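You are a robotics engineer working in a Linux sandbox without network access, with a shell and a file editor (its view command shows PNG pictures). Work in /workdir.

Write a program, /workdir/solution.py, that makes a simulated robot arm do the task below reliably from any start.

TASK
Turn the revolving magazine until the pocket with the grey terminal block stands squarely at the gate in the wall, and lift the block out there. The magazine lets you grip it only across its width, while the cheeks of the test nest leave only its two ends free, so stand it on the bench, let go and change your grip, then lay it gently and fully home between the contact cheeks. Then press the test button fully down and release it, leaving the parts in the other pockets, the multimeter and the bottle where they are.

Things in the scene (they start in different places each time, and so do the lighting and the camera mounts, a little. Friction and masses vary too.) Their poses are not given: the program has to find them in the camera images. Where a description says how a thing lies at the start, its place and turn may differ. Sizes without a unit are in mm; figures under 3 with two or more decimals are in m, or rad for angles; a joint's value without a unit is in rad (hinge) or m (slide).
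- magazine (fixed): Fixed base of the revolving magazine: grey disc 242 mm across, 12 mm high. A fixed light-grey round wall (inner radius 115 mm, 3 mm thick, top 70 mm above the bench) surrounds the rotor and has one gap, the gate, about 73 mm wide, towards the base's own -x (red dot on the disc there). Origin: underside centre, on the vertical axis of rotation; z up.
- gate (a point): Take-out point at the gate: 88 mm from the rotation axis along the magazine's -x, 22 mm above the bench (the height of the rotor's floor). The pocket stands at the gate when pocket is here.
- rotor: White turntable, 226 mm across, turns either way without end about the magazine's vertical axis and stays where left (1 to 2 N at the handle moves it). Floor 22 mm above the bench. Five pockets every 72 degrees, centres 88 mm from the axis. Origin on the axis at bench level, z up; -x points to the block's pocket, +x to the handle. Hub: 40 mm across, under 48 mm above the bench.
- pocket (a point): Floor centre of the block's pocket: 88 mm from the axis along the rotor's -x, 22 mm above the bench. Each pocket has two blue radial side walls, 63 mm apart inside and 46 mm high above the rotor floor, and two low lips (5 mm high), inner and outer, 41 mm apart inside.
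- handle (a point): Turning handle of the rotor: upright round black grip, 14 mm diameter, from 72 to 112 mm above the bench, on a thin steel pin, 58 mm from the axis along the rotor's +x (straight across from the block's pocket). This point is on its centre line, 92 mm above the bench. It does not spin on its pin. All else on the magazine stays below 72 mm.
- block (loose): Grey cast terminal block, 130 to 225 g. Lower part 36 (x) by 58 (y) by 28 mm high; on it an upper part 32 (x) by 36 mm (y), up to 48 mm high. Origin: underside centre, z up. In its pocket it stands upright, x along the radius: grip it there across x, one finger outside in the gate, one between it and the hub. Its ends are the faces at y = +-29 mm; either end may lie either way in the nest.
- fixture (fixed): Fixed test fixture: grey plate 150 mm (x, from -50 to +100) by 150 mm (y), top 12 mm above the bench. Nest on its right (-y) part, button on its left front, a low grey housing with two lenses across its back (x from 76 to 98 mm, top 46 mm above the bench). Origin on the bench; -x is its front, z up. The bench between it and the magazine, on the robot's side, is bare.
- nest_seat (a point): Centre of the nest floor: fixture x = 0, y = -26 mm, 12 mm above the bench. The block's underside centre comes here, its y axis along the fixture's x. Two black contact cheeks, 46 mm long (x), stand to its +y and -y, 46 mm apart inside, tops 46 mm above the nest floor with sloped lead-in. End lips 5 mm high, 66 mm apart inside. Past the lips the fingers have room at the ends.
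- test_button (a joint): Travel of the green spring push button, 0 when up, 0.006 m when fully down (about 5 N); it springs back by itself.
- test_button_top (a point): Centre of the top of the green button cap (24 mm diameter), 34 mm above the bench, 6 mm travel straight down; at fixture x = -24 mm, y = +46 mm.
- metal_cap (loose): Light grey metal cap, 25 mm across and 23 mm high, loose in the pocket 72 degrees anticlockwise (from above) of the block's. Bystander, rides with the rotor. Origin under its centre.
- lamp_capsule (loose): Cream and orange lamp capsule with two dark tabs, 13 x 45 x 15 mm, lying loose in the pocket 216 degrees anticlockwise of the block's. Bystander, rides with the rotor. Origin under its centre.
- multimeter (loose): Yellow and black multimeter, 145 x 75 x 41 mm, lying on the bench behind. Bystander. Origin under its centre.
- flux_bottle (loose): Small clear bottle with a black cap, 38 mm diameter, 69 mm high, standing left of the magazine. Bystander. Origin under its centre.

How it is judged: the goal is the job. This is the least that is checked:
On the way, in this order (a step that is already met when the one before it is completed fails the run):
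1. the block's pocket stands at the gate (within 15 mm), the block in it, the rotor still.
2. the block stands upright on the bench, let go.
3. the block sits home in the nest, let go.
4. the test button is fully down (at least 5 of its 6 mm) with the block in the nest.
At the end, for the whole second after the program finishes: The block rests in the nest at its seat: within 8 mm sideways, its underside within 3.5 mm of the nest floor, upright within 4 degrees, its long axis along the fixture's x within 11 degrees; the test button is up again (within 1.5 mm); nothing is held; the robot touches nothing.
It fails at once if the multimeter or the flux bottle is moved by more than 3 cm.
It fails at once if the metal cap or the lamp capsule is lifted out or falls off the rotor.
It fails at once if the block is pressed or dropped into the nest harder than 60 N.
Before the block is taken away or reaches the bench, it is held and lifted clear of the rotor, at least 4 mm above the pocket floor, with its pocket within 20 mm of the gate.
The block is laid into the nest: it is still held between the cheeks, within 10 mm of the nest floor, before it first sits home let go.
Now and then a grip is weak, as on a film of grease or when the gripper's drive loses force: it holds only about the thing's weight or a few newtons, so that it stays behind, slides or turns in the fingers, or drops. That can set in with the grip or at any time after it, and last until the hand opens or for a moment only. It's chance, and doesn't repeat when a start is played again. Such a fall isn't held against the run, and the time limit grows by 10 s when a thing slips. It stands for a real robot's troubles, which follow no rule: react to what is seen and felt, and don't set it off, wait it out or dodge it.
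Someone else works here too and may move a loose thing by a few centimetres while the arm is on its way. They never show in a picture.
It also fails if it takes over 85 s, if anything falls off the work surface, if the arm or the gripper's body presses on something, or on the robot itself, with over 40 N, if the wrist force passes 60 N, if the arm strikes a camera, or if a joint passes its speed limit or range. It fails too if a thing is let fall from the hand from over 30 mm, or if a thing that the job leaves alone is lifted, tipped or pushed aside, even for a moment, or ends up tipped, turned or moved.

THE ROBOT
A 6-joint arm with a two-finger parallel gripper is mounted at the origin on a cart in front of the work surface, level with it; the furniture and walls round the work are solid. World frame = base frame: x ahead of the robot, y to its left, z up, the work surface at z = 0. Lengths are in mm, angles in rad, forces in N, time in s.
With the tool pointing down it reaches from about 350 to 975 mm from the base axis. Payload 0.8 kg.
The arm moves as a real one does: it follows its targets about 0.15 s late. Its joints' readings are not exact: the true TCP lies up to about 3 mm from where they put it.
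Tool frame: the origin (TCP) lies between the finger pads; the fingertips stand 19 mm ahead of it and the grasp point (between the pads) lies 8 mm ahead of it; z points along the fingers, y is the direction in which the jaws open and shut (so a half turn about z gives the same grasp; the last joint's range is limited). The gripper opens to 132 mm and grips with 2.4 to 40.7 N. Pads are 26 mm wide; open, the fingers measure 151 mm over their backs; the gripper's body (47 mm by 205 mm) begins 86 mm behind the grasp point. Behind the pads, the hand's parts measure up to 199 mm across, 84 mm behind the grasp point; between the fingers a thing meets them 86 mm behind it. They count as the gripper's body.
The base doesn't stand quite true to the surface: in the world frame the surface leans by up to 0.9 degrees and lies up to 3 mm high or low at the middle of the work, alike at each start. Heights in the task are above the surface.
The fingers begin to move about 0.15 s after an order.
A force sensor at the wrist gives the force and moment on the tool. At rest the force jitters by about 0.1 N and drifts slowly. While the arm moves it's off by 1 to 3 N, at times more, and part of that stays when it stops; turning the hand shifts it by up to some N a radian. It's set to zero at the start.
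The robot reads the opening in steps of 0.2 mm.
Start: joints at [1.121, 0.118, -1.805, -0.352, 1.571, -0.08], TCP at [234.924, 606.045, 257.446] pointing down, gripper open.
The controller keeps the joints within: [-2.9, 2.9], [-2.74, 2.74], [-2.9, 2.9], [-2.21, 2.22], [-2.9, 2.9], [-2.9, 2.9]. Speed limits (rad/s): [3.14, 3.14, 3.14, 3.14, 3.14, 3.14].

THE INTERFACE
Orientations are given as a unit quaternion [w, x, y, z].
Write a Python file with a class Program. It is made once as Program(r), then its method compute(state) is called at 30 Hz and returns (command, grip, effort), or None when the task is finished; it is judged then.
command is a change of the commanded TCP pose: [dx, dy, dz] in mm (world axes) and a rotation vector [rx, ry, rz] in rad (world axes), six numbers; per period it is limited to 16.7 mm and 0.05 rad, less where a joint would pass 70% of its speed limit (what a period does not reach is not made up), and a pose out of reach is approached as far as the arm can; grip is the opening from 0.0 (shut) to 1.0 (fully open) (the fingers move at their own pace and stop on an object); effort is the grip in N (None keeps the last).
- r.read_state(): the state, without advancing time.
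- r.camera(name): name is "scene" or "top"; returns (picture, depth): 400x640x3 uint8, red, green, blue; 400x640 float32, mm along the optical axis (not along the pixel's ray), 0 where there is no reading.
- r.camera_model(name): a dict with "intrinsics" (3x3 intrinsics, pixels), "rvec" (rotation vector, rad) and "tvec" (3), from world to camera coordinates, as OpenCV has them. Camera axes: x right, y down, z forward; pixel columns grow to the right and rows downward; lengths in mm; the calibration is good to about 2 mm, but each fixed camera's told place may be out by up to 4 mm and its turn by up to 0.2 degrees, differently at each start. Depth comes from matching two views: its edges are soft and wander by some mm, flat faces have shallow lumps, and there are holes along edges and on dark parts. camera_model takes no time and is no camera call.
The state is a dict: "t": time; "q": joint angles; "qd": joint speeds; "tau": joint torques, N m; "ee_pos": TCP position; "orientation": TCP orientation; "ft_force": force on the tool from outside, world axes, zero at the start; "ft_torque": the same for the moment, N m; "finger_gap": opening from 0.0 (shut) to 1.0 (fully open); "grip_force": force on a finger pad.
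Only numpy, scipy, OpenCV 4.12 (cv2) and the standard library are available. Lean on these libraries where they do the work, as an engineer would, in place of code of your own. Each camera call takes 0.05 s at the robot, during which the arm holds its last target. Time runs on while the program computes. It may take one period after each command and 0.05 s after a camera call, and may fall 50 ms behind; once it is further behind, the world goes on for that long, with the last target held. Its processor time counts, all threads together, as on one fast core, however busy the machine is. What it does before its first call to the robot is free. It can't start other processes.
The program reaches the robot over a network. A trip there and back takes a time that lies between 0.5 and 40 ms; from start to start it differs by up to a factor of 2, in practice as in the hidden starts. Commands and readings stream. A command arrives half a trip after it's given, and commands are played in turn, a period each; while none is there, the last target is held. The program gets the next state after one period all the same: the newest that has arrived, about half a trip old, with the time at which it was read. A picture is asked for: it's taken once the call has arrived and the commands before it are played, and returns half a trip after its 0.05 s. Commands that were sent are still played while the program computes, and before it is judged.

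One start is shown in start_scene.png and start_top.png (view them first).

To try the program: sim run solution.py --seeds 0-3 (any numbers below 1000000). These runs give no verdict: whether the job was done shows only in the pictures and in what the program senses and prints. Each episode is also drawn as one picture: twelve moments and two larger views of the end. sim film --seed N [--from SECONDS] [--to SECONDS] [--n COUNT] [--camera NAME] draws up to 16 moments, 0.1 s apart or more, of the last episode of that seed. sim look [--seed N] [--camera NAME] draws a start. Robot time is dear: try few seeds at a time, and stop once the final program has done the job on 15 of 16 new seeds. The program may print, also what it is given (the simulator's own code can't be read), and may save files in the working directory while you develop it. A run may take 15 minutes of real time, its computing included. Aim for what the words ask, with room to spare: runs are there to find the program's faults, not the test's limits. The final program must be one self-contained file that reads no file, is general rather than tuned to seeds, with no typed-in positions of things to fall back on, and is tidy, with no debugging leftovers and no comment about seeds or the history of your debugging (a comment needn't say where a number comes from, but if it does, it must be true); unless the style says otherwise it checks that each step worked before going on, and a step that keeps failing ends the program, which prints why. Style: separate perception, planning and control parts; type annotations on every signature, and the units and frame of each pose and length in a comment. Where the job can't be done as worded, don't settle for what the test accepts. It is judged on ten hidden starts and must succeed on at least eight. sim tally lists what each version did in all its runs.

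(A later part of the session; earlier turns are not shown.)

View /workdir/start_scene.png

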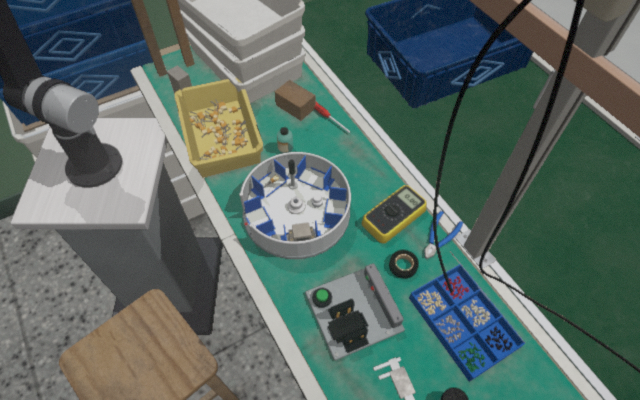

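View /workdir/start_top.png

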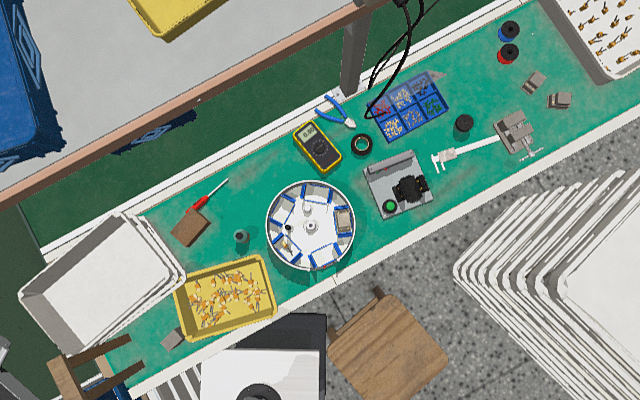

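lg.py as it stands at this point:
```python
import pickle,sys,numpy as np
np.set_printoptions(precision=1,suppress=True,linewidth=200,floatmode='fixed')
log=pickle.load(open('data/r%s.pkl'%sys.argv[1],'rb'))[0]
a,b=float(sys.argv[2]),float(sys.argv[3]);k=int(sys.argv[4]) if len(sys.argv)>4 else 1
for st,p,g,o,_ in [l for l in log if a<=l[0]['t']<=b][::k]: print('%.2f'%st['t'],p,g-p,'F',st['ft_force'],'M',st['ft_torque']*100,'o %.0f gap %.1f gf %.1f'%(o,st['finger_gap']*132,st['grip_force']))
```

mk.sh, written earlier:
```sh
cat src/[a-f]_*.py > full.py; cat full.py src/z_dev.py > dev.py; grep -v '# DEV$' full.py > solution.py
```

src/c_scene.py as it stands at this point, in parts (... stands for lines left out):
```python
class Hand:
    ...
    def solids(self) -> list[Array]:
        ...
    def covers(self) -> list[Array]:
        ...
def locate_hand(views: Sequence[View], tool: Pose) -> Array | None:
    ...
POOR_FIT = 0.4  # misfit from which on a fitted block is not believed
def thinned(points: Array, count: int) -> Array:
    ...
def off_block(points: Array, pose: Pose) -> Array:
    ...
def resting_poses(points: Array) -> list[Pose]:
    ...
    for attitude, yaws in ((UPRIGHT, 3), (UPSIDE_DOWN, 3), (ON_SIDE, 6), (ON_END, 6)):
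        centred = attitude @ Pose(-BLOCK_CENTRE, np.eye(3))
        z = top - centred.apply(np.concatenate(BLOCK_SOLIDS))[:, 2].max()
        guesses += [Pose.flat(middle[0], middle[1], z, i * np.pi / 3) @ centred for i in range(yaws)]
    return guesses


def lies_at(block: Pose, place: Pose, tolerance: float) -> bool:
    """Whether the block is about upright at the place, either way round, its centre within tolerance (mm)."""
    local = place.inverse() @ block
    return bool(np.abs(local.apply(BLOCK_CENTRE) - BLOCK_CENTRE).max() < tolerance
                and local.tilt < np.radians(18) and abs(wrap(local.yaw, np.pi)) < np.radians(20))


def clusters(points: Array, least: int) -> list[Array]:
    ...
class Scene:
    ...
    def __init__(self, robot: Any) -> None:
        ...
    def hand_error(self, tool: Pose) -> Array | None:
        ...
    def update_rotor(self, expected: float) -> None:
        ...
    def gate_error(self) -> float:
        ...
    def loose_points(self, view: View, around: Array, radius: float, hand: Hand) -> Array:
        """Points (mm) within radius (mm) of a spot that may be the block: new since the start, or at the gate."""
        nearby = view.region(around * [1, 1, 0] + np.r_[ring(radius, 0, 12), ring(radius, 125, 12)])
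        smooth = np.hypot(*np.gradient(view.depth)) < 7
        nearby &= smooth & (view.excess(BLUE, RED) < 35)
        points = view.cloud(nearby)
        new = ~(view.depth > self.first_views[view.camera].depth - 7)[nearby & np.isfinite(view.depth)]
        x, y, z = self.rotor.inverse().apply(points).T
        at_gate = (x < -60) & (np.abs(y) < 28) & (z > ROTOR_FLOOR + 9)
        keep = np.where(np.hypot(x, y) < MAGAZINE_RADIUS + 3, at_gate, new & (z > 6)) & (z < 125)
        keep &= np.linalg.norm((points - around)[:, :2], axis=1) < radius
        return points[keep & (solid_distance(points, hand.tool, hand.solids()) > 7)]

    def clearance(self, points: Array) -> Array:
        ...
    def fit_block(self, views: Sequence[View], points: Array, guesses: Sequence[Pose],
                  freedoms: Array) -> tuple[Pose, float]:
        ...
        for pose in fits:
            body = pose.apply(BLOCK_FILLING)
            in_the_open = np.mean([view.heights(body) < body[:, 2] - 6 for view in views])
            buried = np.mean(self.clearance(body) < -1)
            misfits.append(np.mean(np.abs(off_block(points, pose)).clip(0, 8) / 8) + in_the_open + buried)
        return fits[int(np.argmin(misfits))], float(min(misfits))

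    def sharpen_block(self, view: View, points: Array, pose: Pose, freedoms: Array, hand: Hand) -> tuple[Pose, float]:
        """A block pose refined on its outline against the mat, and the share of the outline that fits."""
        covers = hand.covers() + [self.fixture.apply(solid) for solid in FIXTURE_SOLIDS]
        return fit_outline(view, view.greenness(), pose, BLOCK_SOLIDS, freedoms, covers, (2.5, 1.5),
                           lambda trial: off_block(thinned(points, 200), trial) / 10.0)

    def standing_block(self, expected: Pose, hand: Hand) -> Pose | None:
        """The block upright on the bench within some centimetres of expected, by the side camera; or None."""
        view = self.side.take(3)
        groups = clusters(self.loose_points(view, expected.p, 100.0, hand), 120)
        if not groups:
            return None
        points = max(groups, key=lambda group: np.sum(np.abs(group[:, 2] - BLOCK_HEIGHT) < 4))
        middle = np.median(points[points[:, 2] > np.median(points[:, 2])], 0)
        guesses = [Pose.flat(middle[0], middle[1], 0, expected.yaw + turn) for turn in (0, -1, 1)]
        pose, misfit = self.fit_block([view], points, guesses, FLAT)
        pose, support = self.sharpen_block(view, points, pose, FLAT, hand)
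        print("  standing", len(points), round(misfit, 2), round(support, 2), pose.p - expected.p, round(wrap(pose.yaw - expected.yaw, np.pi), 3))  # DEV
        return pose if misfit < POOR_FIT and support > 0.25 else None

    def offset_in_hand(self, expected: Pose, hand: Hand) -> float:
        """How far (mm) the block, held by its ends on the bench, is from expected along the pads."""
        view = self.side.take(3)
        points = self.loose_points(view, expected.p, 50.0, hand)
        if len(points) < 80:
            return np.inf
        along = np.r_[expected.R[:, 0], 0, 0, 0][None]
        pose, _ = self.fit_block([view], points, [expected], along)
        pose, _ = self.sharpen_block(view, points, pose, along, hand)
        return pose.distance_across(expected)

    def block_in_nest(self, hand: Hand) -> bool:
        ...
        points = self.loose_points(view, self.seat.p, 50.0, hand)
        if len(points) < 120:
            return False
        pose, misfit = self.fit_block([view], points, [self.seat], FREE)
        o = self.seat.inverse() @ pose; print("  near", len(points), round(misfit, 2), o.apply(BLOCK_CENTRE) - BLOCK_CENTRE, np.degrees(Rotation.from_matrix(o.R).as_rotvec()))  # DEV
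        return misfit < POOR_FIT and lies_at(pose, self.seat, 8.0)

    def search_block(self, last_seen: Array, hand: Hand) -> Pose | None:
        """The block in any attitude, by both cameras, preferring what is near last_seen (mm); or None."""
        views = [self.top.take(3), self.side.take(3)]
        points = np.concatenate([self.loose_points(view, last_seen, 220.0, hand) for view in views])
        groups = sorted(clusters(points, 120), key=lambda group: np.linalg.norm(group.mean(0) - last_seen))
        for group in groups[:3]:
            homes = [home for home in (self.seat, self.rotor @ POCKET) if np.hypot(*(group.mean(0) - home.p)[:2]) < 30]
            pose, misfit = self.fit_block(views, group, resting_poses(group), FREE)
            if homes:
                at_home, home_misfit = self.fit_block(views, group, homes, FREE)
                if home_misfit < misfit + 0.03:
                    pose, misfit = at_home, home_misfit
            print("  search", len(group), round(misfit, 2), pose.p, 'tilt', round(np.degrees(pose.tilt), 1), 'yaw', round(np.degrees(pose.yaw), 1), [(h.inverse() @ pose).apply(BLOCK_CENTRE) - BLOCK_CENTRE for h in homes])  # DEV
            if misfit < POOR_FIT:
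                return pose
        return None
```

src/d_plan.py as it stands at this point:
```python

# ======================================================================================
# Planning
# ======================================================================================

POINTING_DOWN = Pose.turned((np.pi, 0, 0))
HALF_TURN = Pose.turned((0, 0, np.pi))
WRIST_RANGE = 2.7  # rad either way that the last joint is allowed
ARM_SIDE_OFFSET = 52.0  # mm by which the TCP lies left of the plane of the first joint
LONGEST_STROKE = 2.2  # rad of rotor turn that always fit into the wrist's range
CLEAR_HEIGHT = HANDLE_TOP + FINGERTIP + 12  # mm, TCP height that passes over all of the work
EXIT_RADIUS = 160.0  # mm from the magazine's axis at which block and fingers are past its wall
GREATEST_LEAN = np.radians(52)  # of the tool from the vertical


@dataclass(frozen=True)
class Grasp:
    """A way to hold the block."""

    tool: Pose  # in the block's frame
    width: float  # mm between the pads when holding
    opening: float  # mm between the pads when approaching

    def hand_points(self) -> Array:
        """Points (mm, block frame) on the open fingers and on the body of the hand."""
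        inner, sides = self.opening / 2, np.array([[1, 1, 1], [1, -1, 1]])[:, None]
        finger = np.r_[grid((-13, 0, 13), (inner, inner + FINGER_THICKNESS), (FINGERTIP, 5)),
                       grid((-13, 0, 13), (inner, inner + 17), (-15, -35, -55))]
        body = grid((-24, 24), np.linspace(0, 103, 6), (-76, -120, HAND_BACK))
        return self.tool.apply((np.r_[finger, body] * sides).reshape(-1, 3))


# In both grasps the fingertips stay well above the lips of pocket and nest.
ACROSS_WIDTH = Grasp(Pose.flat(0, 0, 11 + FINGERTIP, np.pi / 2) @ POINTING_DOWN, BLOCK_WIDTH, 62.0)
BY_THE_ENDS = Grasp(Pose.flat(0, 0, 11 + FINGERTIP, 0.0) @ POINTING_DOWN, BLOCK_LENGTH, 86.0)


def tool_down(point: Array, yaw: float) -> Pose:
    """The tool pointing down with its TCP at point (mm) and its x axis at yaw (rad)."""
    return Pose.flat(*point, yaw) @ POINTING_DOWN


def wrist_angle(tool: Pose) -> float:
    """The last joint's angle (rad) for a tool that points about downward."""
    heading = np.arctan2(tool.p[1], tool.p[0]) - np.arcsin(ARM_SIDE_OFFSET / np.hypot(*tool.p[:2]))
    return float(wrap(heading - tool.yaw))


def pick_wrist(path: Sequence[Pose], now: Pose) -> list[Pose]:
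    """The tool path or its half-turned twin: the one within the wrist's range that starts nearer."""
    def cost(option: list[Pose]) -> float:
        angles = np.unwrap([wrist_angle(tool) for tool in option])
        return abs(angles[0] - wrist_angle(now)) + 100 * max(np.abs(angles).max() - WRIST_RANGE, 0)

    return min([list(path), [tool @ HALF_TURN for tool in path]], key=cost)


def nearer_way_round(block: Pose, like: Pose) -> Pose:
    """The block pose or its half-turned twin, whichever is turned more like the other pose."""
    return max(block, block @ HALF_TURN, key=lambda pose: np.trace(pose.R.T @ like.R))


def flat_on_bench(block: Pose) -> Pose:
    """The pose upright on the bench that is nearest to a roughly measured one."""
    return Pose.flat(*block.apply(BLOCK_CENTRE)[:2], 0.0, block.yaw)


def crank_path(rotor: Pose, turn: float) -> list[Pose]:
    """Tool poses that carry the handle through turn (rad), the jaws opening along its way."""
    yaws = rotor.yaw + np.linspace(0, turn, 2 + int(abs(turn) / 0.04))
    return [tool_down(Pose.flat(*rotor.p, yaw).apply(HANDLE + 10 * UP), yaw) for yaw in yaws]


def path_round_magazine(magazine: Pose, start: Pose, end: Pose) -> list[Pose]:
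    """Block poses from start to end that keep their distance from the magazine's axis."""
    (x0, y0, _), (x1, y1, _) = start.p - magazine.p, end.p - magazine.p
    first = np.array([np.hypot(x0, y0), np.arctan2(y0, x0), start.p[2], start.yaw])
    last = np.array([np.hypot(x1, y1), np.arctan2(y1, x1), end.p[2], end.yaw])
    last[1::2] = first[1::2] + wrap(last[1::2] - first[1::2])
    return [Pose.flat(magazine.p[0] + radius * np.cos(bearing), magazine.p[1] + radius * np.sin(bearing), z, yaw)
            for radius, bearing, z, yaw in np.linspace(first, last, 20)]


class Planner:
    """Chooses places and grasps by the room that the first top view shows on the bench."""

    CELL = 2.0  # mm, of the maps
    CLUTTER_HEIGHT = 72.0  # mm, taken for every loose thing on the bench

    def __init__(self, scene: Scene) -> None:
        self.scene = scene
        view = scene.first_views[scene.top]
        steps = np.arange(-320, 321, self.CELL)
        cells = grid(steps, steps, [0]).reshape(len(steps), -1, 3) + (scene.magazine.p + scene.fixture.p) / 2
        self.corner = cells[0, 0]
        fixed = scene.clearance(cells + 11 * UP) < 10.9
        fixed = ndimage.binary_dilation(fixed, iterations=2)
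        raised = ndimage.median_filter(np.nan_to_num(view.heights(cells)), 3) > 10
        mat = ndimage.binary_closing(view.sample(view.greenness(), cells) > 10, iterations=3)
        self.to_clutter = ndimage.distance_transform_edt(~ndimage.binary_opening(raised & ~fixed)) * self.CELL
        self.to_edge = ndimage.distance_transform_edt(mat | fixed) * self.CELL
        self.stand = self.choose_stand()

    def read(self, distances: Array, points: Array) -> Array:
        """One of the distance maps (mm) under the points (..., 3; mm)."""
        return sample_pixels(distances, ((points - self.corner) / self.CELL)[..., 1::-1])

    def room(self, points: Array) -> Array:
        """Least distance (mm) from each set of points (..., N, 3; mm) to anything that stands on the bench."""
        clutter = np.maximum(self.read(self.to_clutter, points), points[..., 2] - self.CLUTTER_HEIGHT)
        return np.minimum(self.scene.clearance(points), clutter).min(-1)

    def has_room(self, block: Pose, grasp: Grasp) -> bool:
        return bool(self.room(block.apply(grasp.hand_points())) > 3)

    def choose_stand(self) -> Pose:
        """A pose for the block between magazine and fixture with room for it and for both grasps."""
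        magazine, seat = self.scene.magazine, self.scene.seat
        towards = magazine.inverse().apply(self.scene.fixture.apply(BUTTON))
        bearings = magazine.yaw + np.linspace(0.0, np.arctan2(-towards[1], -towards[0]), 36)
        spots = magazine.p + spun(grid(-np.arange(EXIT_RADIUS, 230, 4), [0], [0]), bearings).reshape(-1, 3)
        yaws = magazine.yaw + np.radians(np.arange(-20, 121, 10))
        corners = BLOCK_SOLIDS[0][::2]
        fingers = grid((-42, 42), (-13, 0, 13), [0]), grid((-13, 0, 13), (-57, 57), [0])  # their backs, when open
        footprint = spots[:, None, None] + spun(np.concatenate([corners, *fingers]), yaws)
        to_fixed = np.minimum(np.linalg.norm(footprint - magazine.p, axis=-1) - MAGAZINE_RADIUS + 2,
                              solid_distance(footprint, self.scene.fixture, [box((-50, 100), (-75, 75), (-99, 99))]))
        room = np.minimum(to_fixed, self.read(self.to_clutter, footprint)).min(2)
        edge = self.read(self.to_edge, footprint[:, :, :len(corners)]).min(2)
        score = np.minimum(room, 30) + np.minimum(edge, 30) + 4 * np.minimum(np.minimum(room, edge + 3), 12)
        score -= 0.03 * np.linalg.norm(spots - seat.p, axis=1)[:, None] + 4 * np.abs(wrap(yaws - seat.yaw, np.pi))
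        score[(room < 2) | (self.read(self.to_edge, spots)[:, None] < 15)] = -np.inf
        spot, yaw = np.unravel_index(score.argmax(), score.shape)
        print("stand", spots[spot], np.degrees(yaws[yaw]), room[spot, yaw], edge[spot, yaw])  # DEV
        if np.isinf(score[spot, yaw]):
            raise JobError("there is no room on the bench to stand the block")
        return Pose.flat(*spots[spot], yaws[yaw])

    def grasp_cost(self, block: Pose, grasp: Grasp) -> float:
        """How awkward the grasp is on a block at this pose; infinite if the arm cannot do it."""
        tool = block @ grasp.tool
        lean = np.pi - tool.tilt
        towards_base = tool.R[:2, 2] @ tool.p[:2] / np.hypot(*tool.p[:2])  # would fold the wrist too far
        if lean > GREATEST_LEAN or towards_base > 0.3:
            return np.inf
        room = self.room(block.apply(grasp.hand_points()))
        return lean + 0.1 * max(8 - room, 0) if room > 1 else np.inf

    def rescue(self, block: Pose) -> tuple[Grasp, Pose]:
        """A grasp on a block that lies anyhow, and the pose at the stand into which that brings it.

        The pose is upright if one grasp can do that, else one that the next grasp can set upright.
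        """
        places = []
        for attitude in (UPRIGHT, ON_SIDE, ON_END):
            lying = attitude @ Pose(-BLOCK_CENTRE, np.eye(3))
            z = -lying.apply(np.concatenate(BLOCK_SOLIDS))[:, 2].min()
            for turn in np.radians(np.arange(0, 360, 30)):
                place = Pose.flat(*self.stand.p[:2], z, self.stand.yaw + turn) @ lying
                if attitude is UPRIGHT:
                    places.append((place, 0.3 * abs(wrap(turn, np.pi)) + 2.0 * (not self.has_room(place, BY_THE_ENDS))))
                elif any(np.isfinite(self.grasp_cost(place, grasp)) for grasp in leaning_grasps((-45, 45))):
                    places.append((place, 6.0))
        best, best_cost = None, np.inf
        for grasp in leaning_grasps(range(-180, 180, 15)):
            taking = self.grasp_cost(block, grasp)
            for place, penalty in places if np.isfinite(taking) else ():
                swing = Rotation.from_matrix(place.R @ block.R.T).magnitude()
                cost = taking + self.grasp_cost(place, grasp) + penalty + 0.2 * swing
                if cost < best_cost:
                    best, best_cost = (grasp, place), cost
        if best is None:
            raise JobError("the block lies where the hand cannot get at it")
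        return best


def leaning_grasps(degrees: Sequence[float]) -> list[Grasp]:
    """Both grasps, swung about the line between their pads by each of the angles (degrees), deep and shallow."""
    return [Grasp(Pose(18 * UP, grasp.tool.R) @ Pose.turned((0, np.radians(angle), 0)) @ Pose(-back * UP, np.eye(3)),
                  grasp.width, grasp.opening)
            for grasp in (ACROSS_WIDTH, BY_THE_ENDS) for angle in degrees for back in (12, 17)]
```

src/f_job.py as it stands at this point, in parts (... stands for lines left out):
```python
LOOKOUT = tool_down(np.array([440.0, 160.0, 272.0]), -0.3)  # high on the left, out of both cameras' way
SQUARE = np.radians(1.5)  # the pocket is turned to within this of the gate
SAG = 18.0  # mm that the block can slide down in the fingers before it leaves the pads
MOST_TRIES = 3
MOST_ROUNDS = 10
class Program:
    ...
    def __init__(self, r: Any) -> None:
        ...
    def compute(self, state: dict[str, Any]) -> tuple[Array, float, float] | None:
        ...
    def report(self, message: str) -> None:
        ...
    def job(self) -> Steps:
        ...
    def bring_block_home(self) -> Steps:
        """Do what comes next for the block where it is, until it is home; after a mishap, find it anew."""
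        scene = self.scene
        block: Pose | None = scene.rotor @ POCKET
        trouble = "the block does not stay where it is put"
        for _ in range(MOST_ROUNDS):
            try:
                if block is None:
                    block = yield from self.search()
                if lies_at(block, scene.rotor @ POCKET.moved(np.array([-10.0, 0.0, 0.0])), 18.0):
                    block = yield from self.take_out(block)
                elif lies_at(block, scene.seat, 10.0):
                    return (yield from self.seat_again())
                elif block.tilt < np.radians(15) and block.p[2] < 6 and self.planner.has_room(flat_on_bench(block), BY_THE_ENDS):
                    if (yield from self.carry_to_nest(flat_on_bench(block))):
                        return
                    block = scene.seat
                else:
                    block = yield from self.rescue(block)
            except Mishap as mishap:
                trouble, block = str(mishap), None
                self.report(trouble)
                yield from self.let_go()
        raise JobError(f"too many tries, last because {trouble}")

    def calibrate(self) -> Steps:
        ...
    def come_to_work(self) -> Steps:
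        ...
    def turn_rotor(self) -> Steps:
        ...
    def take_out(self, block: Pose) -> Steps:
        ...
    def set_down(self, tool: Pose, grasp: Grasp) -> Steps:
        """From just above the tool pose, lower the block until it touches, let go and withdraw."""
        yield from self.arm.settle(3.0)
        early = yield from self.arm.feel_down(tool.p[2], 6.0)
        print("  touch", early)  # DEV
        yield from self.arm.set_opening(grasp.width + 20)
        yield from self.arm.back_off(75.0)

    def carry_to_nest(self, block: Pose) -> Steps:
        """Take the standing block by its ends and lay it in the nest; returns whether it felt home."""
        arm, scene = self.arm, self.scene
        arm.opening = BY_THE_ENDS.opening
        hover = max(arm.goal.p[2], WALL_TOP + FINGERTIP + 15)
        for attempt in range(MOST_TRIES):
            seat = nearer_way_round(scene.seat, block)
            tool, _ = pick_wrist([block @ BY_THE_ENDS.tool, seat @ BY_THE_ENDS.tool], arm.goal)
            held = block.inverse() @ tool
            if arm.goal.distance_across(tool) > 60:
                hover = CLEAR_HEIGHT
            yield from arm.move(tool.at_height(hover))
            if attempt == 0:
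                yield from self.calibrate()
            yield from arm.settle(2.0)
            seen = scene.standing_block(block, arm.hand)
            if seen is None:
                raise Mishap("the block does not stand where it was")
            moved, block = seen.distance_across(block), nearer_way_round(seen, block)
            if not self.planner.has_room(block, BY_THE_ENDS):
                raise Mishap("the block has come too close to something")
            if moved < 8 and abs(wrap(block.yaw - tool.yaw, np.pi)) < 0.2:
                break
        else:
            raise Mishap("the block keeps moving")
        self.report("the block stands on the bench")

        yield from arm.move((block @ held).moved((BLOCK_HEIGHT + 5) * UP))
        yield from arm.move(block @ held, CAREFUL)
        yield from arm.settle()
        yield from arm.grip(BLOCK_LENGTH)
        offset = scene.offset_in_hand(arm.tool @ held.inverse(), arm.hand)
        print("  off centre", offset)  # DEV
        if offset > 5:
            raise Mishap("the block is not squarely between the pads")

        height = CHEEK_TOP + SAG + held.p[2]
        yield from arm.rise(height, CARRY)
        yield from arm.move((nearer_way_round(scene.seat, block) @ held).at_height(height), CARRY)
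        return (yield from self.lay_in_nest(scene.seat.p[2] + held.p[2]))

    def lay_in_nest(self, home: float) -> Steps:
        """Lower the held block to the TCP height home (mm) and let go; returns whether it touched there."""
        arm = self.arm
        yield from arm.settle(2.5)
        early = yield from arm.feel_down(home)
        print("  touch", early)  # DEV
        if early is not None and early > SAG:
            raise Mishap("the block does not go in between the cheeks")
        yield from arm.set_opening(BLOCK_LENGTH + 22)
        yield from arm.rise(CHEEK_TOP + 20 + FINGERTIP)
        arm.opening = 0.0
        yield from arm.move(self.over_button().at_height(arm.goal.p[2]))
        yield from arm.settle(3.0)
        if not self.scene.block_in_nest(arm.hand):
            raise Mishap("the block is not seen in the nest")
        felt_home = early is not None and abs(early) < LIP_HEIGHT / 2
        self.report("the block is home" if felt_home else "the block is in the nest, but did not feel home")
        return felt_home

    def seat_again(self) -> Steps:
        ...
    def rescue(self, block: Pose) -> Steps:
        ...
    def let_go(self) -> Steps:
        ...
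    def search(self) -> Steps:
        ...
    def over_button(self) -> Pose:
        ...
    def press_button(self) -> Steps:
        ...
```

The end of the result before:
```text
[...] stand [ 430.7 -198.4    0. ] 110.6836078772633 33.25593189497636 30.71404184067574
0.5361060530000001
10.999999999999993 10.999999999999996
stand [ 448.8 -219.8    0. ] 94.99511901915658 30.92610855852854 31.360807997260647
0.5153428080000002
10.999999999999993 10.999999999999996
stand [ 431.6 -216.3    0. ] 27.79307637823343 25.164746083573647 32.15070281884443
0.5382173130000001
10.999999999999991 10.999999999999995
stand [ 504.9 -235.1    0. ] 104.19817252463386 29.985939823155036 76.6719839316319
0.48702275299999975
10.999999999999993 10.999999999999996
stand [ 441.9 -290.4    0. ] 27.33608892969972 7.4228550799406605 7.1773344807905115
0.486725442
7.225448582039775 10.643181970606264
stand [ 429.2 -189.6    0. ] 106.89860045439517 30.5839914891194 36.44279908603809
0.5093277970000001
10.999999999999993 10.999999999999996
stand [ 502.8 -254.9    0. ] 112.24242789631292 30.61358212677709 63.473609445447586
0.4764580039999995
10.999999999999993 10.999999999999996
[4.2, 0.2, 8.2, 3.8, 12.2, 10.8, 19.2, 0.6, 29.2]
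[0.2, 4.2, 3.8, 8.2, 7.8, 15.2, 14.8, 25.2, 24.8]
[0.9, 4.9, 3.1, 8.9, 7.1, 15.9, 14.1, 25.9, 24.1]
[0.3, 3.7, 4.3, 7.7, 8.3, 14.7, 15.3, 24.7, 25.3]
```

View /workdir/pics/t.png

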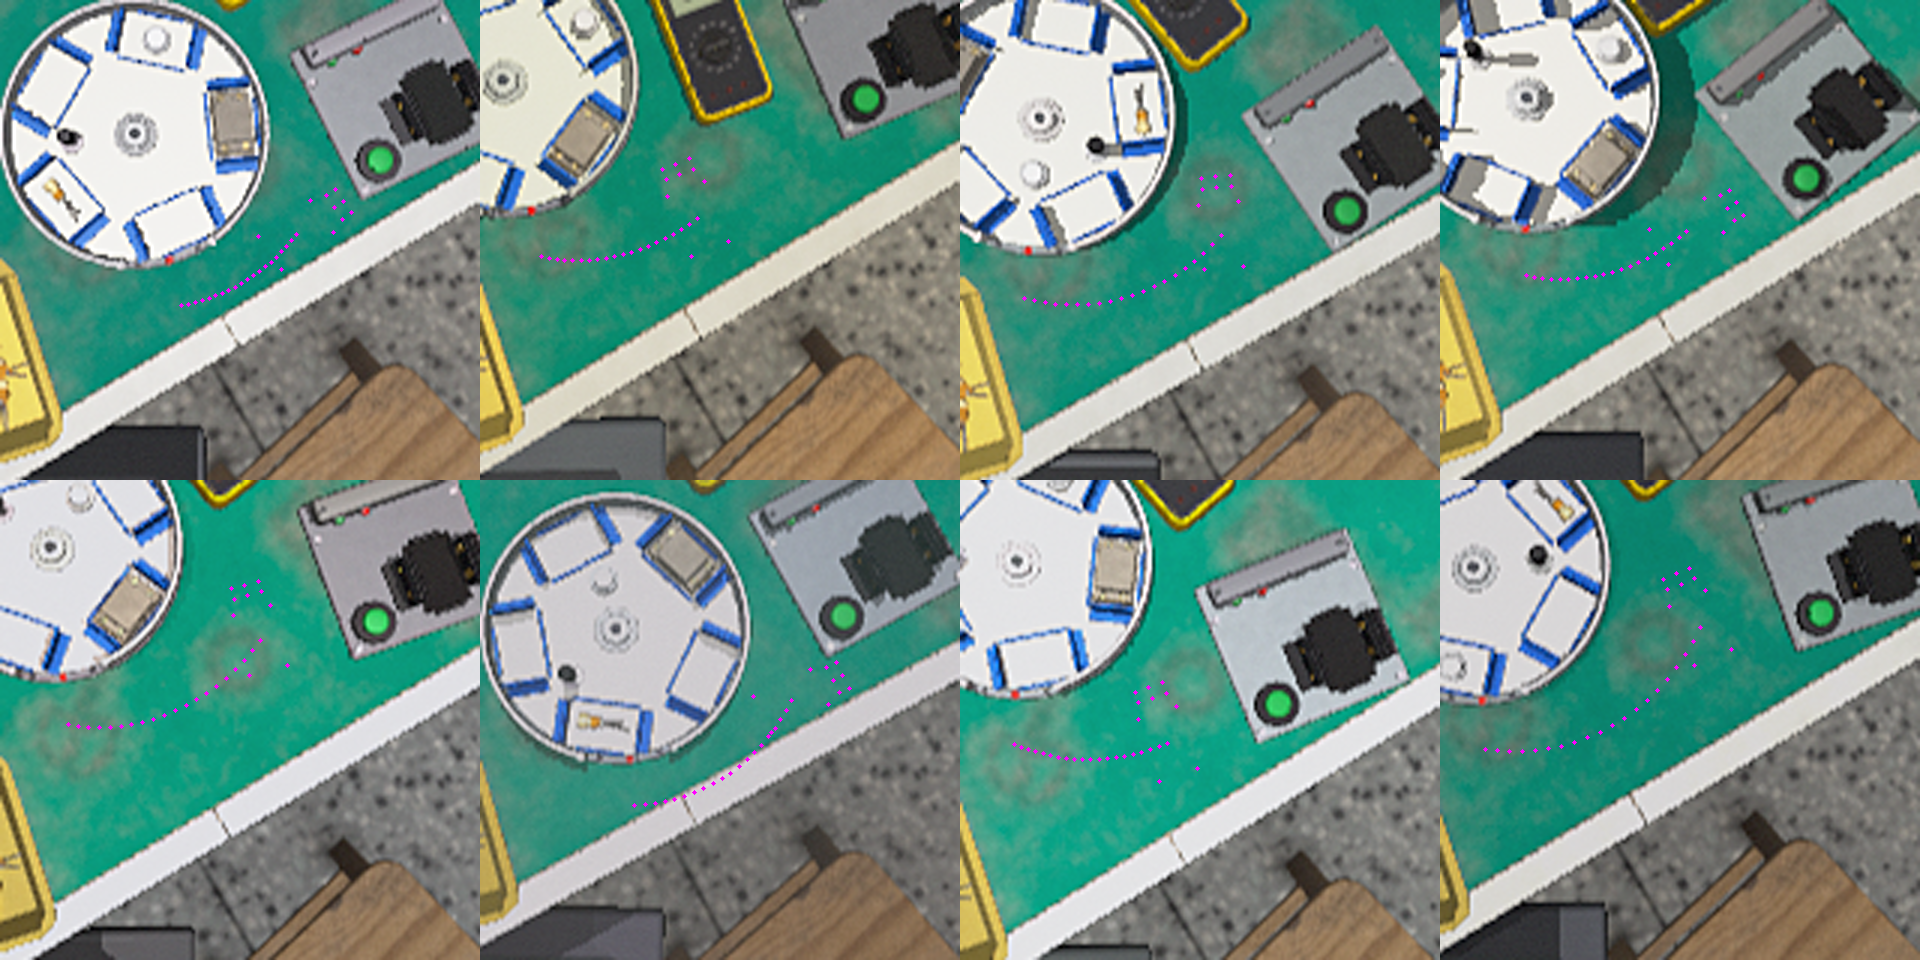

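```bash
cd /workdir; python3 - <<'E'
s=open('src/c_scene.py').read()
a=s.index("    def sharpen_block");b=s.index("    def standing_block");s=s[:a]+s[b:]
s=s.replace("        pose, support = self.sharpen_block(view, points, pose, FLAT, hand)\n",'''        covers = hand.covers() + [self.fixture.apply(solid) for solid in FIXTURE_SOLIDS]
        pose, support = fit_outline(view, view.greenness(), pose, BLOCK_SOLIDS, FLAT, covers, (2.5, 1.5),
                                    lambda trial: off_block(thinned(points, 200), trial) / 10.0)
''')
a=s.index("    def offset_in_hand");b=s.index("    def search_block")
s=s[:a]+'''    def block_near(self, expected: Pose, hand: Hand) -> Pose | None:
        """The block close to the expected pose, to some 4 mm, by the side camera; or None."""
        view = self.side.take(3)
        points = self.loose_points(view, expected.p, 50.0, hand)
        if len(points) < 120:
            return None
        pose, misfit = self.fit_block([view], points, [expected], FREE)
        o = expected.inverse() @ pose; print("  near", len(points), round(misfit, 2), o.apply(BLOCK_CENTRE) - BLOCK_CENTRE, np.degrees(Rotation.from_matrix(o.R).as_rotvec()))  # DEV
        return pose if misfit < POOR_FIT else None

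'''+s[b:]
s=s.replace("(points[:, 2] < 125)","(points[:, 2] < 135)").replace("(z < 125)","(z < 135)").replace("ring(radius, 125, 12)","ring(radius, 135, 12)")
open('src/c_scene.py','w').write(s)

s=open('src/d_plan.py').read()
s=s.replace("grid((-42, 42)","grid((-44, 44)")
s=s.replace('''    def grasp_cost(''','''    def viewing_pose(self, block: Pose, now: Pose, z: float) -> Pose:
        """A tool pose at height z (mm) over the block from which the side camera sees it past the hand."""
        sight = (block.p - self.scene.side.pose.p)[:2]
        ends = block @ BY_THE_ENDS.tool
        across = abs(ends.R[:2, 0] @ sight) > 0.6 * np.linalg.norm(sight)
        return pick_wrist([ends if across else block @ ACROSS_WIDTH.tool], now)[0].at_height(z)

    def grasp_cost(''')
open('src/d_plan.py','w').write(s)

s=open('src/f_job.py').read()
a=s.index("    def carry_to_nest");b=s.index("    def lay_in_nest")
s=s[:a]+'''    def look_at_standing_block(self, block: Pose) -> Steps:
        """Go over the block and follow it until it is seen where it is expected; returns its pose."""
        arm = self.arm
        for attempt in range(MOST_TRIES):
            z = CLEAR_HEIGHT if arm.goal.distance_across(block) > 60 else WALL_TOP + FINGERTIP + 16
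            yield from arm.move(self.planner.viewing_pose(block, arm.goal, z))
            if attempt == 0:
                yield from self.calibrate()
            yield from arm.settle(2.0)
            seen = self.scene.standing_block(block, arm.hand)
            if seen is None:
                raise Mishap("the block does not stand where it was")
            before, block = block, nearer_way_round(seen, block)
            if not self.planner.has_room(block, BY_THE_ENDS):
                raise Mishap("the block has come too close to something")
            if block.distance_across(before) < 10 and abs(wrap(block.yaw - before.yaw)) < 0.25:
                return block
        raise Mishap("the block keeps moving")

    def carry_to_nest(self, block: Pose) -> Steps:
        """Take the standing block by its ends and lay it in the nest; returns whether it felt home."""
        arm, scene = self.arm, self.scene
        arm.opening = BY_THE_ENDS.opening
        block = yield from self.look_at_standing_block(block)
        self.report("the block stands on the bench")
        seat = nearer_way_round(scene.seat, block)
        take, put = pick_wrist([block @ BY_THE_ENDS.tool, seat @ BY_THE_ENDS.tool], arm.goal)
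        if abs(wrap(take.yaw - arm.goal.yaw)) > 0.3:
            yield from arm.move(take.at_height(max(arm.goal.p[2] - 40, WALL_TOP + FINGERTIP + 12)))
        yield from arm.move(take.moved((BLOCK_HEIGHT + 5) * UP))
        yield from arm.move(take, CAREFUL)
        yield from arm.settle()
        yield from arm.grip(BLOCK_LENGTH)

        height = take.p[2] + CHEEK_TOP + SAG
        yield from arm.rise(height, CARRY)
        yield from arm.move(put.at_height(height), CARRY)
        yield from arm.settle(3.0)
        expected = arm.tool @ take.inverse() @ block
        seen = scene.block_near(expected, arm.hand)
        if seen is None or not lies_at(seen, expected, (6.5, 8.0, SAG)):
            raise Mishap("the block does not hang squarely in the hand")
        return (yield from self.lay_in_nest(put.p[2]))

'''+s[b:]
s=s.replace('''        if not self.scene.block_in_nest(arm.hand):''','''        seen = self.scene.block_near(self.scene.seat, arm.hand)
        if seen is None or not lies_at(seen, self.scene.seat, (10.0, 10.0, 6.0)):''')
s=s.replace("lies_at(block, scene.rotor @ POCKET.moved(np.array([-10.0, 0.0, 0.0])), 18.0)","lies_at(block, scene.rotor @ POCKET.moved(np.array([-10.0, 0.0, 0.0])), (18.0, 10.0, 10.0))")
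s=s.replace("lies_at(block, scene.seat, 10.0)","lies_at(block, scene.seat, (10.0, 12.0, 8.0))")
open('src/f_job.py','w').write(s)
s=open('src/c_scene.py').read()
s=s.replace("place: Pose, tolerance: float)","place: Pose, tolerances: Sequence[float])").replace('''    """Whether the block is about upright at the place, either way round, its centre within tolerance (mm)."""''','''    """Whether the block lies about as the place does, either way round.

    Its centre may be off by the tolerances (mm) along the place's x, y and z.
    """''').replace("np.abs(local.apply(BLOCK_CENTRE) - BLOCK_CENTRE).max() < tolerance","np.all(np.abs(local.apply(BLOCK_CENTRE) - BLOCK_CENTRE) < tolerances)")
open('src/c_scene.py','w').write(s)

s=open('src/z_dev.py').read()
s=s.replace("        a = s.arm\n","""        a = s.arm
        if o is not None: o = s.inject(o)
""")
s+='''
    def inject(s, o):
        import json, os
        if not hasattr(s, 'faults'):
            s.faults = json.load(open('faults.json')).get(s.tag, []) if os.path.exists('faults.json') else []
            s.active = None
        a = s.arm
        if s.active is None and s.faults and a.held_gap is not None:
            width, dist, up, kind = s.faults[0]
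            if abs(a.held_gap - width) < 3 and a.tool.distance_across(a.taken_at) >= dist and (a.tool.p[2] - a.taken_at.p[2] >= up if up >= 0 else a.tool.p[2] < -up):
                s.active = [kind, a.state['t'], a.gap]; s.faults.pop(0); print('INJECT', kind, a.state['t'], a.tool.p)
        if s.active:
            kind, t0, gap = s.active
            if kind == 'weak':
                if a.opening > 0: s.active = None
                else: return o[0], o[1], 2.4
            elif a.state['t'] - t0 > 0.2: s.active = None
            else: return o[0], (gap + 4) / 132, o[2]
        return o
'''
open('src/z_dev.py','w').write(s)
E
sh mk.sh; rm data/[rp]1*.pkl
echo '{"142.932":[[36,0,1,"weak"],[58,0,2,"weak"]],"168.697":[[36,8,0,"drop"],[58,60,0,"drop"]]}' > faults.json; sim run dev.py --seeds 0,3,6,7
```

```text
seed 0: ran (65.93 s, 0.8 s of it while the program computed)
  peaks (forces smoothed over 0.04 s; joint_speed as a share of its limit): {'wrist_N': 16.41, 'joint_speed': 0.54}
  printed:
    TAG 142.932
    stand [ 448.85 -219.75    0.  ] 94.99320215666145 29.20836893114273 31.38860125175259
      hand [5.19 0.94 4.62]
      gate error -0.4000000000000514
      gate error -0.40000000000010233
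     12.8 s  the pocket stands at the gate
     15.0 s  the grip is weak
      search 460 0.2 [465.12 -50.37  20.66] tilt 2.3 yaw -5.5 [array([ 0.77,  0.74, -1.36])]
      gate error -0.40000000000017866
     21.4 s  the pocket stands at the gate
    INJECT weak 23.8667 [461.05 -49.65  53.71]
     23.9 s  the grip is weak
      search 455 0.21 [461.29 -49.62  21.05] tilt 3.5 yaw -5.8 [array([-1.25,  0.81, -0.99])]
      gate error -0.40000000000028046
     30.8 s  the pocket stands at the gate
      touch 0.6422187626870155
     38.8 s  the block is set on the bench
      hand [-0.35 -0.58 -0.34]
      standing 424 0.28 0.8 [ 2.01 -3.05  0.  ] 0.008
     40.8 s  the block stands on the bench
    INJECT weak 43.5667 [ 446.14 -220.25   33.25]
     43.6 s  the grip is weak
      search 582 0.29 [ 452.95 -222.93   -2.48] tilt 5.0 yaw 99.3 []
      hand [0.11 0.01 0.18]
      standing 436 0.31 0.84 [-0.44 -1.64  0.  ] -0.053
     51.2 s  the block stands on the bench
      near 340 0.14 [ 0.76  2.07 -1.9 ] [-0.71 -2.67  0.45]
      touch 0.8657434989083654
      near 562 0.27 [-2.54 -0.68 -1.48] [-0.39  1.83 -1.46]
     60.8 s  the block is home
      button -0.0473965073742022
     64.6 s  the button was fully down
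     64.6 s  done
seed 3: ran (37.88 s, 0.2 s of it while the program computed)
  peaks (forces smoothed over 0.04 s; joint_speed as a share of its limit): {'wrist_N': 15.21, 'joint_speed': 0.53}
  printed:
    TAG 144.884
    stand [ 426.3  -261.87    0.  ] 24.48117951973235 9.059649670754936 8.243445543374037
      hand [ 1.44 -2.75  1.97]
      gate error 1.1999999999999509
      gate error 1.1999999999999253
     12.1 s  the pocket stands at the gate
      touch 0.011941919508313248
     19.6 s  the block is set on the bench
      hand [ 0.17 -0.23 -0.08]
      standing 389 0.21 0.96 [ 2.64 -3.4   0.  ] -0.006
     20.2 s  the block stands on the bench
      near 382 0.17 [-0.96 -1.39  1.18] [-5.8   3.22 -2.72]
      touch 0.23026988321247188
      near 561 0.23 [-4.33 -1.88  0.07] [-2.47  1.57  0.98]
     32.2 s  the block is home
      button 0.9475434287754538
     36.6 s  the button was fully down
     36.6 s  done
seed 6: ran (39.3 s, 0.15 s of it while the program computed)
  peaks (forces smoothed over 0.04 s; joint_speed as a share of its limit): {'wrist_N': 16.88, 'joint_speed': 0.47}
  printed:
    TAG 174.727
    stand [ 441.95 -290.37    0.  ] 27.326749845677682 7.4328827694060635 7.165502872388759
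      hand [ 2.04 -1.45  4.45]
      gate error -2.622535225541288
      gate error -2.8000000000000296
      gate error -5.088887490341627e-14
      gate error -1.0177774980683254e-13
     14.2 s  the pocket stands at the gate
      touch 0.23410819815098094
     21.8 s  the block is set on the bench
      hand [ 0.38 -0.19 -0.26]
      standing 415 0.14 0.95 [ 3.27 -2.64  0.  ] -0.022
     22.3 s  the block stands on the bench
      near 329 0.19 [ 0.5   0.66 -0.69] [-0.05  2.92 -0.88]
      touch 0.2621299429754842
      near 610 0.25 [-4.24 -3.5  -1.35] [-0.59  6.44 -2.08]
     34.0 s  the block is home
      button 0.14065975515638485
     38.0 s  the button was fully down
     38.0 s  done
seed 7: ran (68.14 s, 0.88 s of it while the program computed)
  peaks (forces smoothed over 0.04 s; joint_speed as a share of its limit): {'wrist_N': 15.24, 'joint_speed': 0.44}
  printed:
    TAG 168.697
    stand [ 493.66 -256.45    0.  ] 112.24418694404275 30.050568048235164 55.06991235469101
      hand [2.62 0.45 2.63]
      gate error -1.2000000000000526
      gate error -1.2000000000000781
     12.3 s  the pocket stands at the gate
    INJECT drop 15.4167 [457.21 -60.56  73.86]
     15.7 s  the block slipped out of its grip
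      search 512 0.27 [ 501.32 -251.04   -0.72] tilt 5.8 yaw 4.4 []
      hand [ 0.5  -0.17 -0.54]
      standing 353 0.26 0.95 [-1.56 -2.39  0.  ] 0.022
     25.8 s  the block stands on the bench
    INJECT drop 31.7833 [ 523.79 -310.08  107.95]
     32.0 s  the block slipped out of its grip
      search 737 0.22 [ 576.25 -329.83   11.37] tilt 3.5 yaw 104.5 []
     40.0 s  setting the block upright
      rescue 36.0 3.52555267416587 0.0
      touch 0.8615961778620402
      hand [-0.07 -0.02 -0.23]
      standing 509 0.23 0.71 [ 2.1  -1.51  0.  ] -0.017
     53.4 s  the block stands on the bench
      near 365 0.12 [ 1.26 -0.79 -0.25] [ 2.56 -1.11 -2.  ]
      touch 0.8207878813714728
      near 586 0.26 [-1.94 -1.49 -0.17] [-2.   -0.06 -3.76]
     63.2 s  the block is home
      button 0.44954190801645666
     66.8 s  the button was fully down
     66.8 s  done
seed 0 drawn, picture: /workdir/pics/film_24_0.png
seed 3 drawn, picture: /workdir/pics/film_24_3.png
seed 6 drawn, picture: /workdir/pics/film_24_6.png
seed 7 drawn, picture: /workdir/pics/film_24_7.png
4 run
```

```bash
cd /workdir; sim film --seed 7 --from 15 --to 21 --n 12 --camera scene; python3 lg.py 168.697 15.3 20 4
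```

View /workdir/pics/film_24_7.png

```text
picture: /workdir/pics/part_1_7.png
15.32 [468.1 -59.5  74.9] [-23.4  -1.5  -4.9] F [ 0.5 -1.4  0.3] M [-3.6 -7.3 -2.7] o 0 gap 35.7 gf 32.0
15.45 [452.2 -60.9  72.6] [-22.6  -1.0  -2.6] F [-1.2  0.3 -2.1] M [-2.0  5.9 -1.6] o 0 gap 35.7 gf 32.0
15.58 [436.0 -62.3  71.7] [-21.5  -0.5  -1.7] F [-2.0 -1.4 -1.7] M [-2.2  6.3 -1.8] o 0 gap 35.9 gf 2.5
15.72 [420.4 -64.2  71.4] [8.3 1.2 0.7] F [-1.9 -1.0 -0.9] M [ 1.2 22.9 -2.9] o 0 gap 39.5 gf 0.2
15.85 [421.7 -66.0  71.2] [7.1 3.0 0.9] F [-7.6 -0.0  7.6] M [  3.0 140.3   2.8] o 0 gap 38.7 gf 30.4
15.98 [423.6 -68.0  71.9] [5.1 5.0 0.2] F [-10.9  -1.0  11.6] M [  5.2 202.3   1.2] o 0 gap 38.7 gf 30.8
16.12 [423.7 -68.2  71.9] [5.1 5.2 3.3] F [-11.2  -0.9  11.7] M [  4.5 210.4   2.5] o 0 gap 38.7 gf 30.8
16.25 [423.7 -67.5  72.3] [ 5.0  4.5 19.1] F [-2.7 -2.8 -0.0] M [-32.5  28.3  -2.4] o 0 gap 38.7 gf 29.7
16.38 [422.2 -62.4  80.1] [ 6.6 -0.6 32.8] F [-1.3 -0.9 -2.3] M [-6.7  6.1 -2.2] o 0 gap 38.7 gf 29.4
16.52 [424.4 -63.2 100.7] [ 4.3  0.2 24.9] F [-0.6 -1.0  0.1] M [-4.9  2.6 -2.7] o 0 gap 38.7 gf 29.4
16.65 [425.4 -63.1 116.8] [ 3.3  0.1 10.2] F [-0.9 -0.3 -0.1] M [-3.1  3.5 -1.8] o 0 gap 38.7 gf 29.4
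16.78 [425.9 -63.0 122.5] [ 4.9 -5.9  4.5] F [-0.8 -0.9 -1.2] M [-2.0  3.9 -2.1] o 0 gap 38.7 gf 29.4
16.92 [428.3 -64.1 125.3] [  8.7 -23.8   1.7] F [-2.5 -0.8 -1.0] M [-1.3 11.2 -2.5] o 0 gap 38.7 gf 29.4
17.05 [435.9 -74.2 127.5] [  8.6 -35.8  -0.5] F [-0.9  1.1 -1.5] M [ 4.3  5.7 -0.1] o 0 gap 38.7 gf 29.4
17.18 [ 442.1 -102.4  127.7] [  9.8 -29.7  -0.7] F [-0.3 -1.0  0.3] M [-1.7  2.6 -2.6] o 0 gap 38.7 gf 29.4
17.32 [ 448.2 -129.0  127.4] [ 11.1 -25.2  -0.4] F [-0.6 -2.3 -0.6] M [-12.4   9.1  -2.1] o 0 gap 38.7 gf 29.4
17.45 [ 456.5 -148.2  127.0] [ 10.2 -28.1  -0.0] F [-1.3 -1.5 -1.8] M [-1.6  5.8 -2.0] o 0 gap 38.7 gf 29.4
17.58 [ 464.7 -168.6  127.0] [  9.4 -29.8  -0.0] F [-1.2 -1.0 -1.3] M [-1.2  4.5 -2.4] o 0 gap 38.7 gf 29.4
17.72 [ 471.7 -191.6  127.0] [  9.9 -29.0   0.0] F [-0.9 -0.7 -1.2] M [-3.0  5.1 -1.9] o 0 gap 38.7 gf 29.4
17.85 [ 478.6 -214.4  127.0] [ 10.2 -27.8   0.0] F [-1.7 -1.0 -3.0] M [-3.0  5.5 -2.4] o 0 gap 38.7 gf 29.4
17.98 [ 486.3 -235.6  127.1] [  6.9 -19.4  -0.1] F [-0.1 -1.6 -0.1] M [-4.1  2.7 -1.9] o 0 gap 38.7 gf 29.4
18.12 [ 491.7 -252.1  127.7] [ 2.0 -4.3 -0.8] F [-1.1 -1.4 -1.4] M [-8.2  2.6 -1.9] o 0 gap 38.7 gf 29.4
18.25 [ 493.5 -256.2  127.2] [ 0.2 -0.3 -6.2] F [-0.9 -1.4 -0.8] M [-6.4  4.4 -2.8] o 0 gap 38.7 gf 29.4
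18.38 [ 494.4 -256.4  123.6] [ -0.8  -0.0 -21.6] F [-1.5 -0.3 -1.0] M [-0.1  7.9 -2.6] o 0 gap 38.7 gf 29.4
18.52 [ 499.4 -259.7  114.5] [ -5.7   3.3 -34.2] F [-0.2 -1.3  0.5] M [-5.5 -0.4 -2.1] o 0 gap 38.7 gf 29.5
18.65 [ 498.1 -258.8   92.0] [ -4.5   2.3 -24.6] F [ 0.2 -0.2 -1.6] M [-1.9  6.9 -1.9] o 0 gap 38.7 gf 29.4
18.78 [ 497.7 -258.6   75.8] [-4.1  2.1 -9.8] F [-0.8 -0.9 -1.7] M [-2.6  3.2 -2.4] o 0 gap 38.7 gf 29.4
18.92 [ 496.2 -257.6   69.3] [-2.6  1.1 -3.3] F [-1.8 -0.7 -0.9] M [-2.9  6.2 -2.4] o 0 gap 38.7 gf 29.4
19.05 [ 495.4 -257.5   68.0] [-1.8  1.0 -3.8] F [-1.1 -1.4 -1.7] M [-2.9  3.1 -2.1] o 0 gap 38.7 gf 29.4
19.18 [ 494.8 -257.2   66.1] [-1.1  0.7 -5.7] F [-0.6 -1.3 -1.6] M [-3.2  4.3 -2.6] o 0 gap 38.7 gf 29.4
19.32 [ 493.9 -256.7   61.9] [-0.3  0.2 -5.3] F [-0.9 -1.3 -1.4] M [-2.8  3.7 -2.8] o 0 gap 38.7 gf 29.4
19.45 [ 493.8 -256.6   58.1] [-0.2  0.1 -5.1] F [-1.4 -1.2 -1.4] M [-2.3  4.0 -2.2] o 0 gap 38.7 gf 29.4
19.58 [ 495.7 -257.8   56.7] [-2.1  1.4  0.0] F [-1.9 -0.4  4.2] M [ 9.5 28.0 -3.3] o 0 gap 38.7 gf 29.7
19.72 [ 496.9 -258.6   56.7] [-3.2  2.1  0.0] F [-1.3 -1.0  5.1] M [-6.3 -1.5 -1.2] o 63 gap 38.7 gf 30.1
19.85 [ 493.2 -255.7   53.1] [ 0.5 -0.8  3.6] F [ 0.2 -0.3  0.0] M [-5.7 -4.4 -1.7] o 63 gap 46.9 gf 0.1
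19.98 [ 492.9 -255.3   53.2] [ 0.7 -1.1  3.5] F [-0.8 -1.3  0.7] M [-5.5 -2.1 -2.3] o 63 gap 61.5 gf 0.0
```

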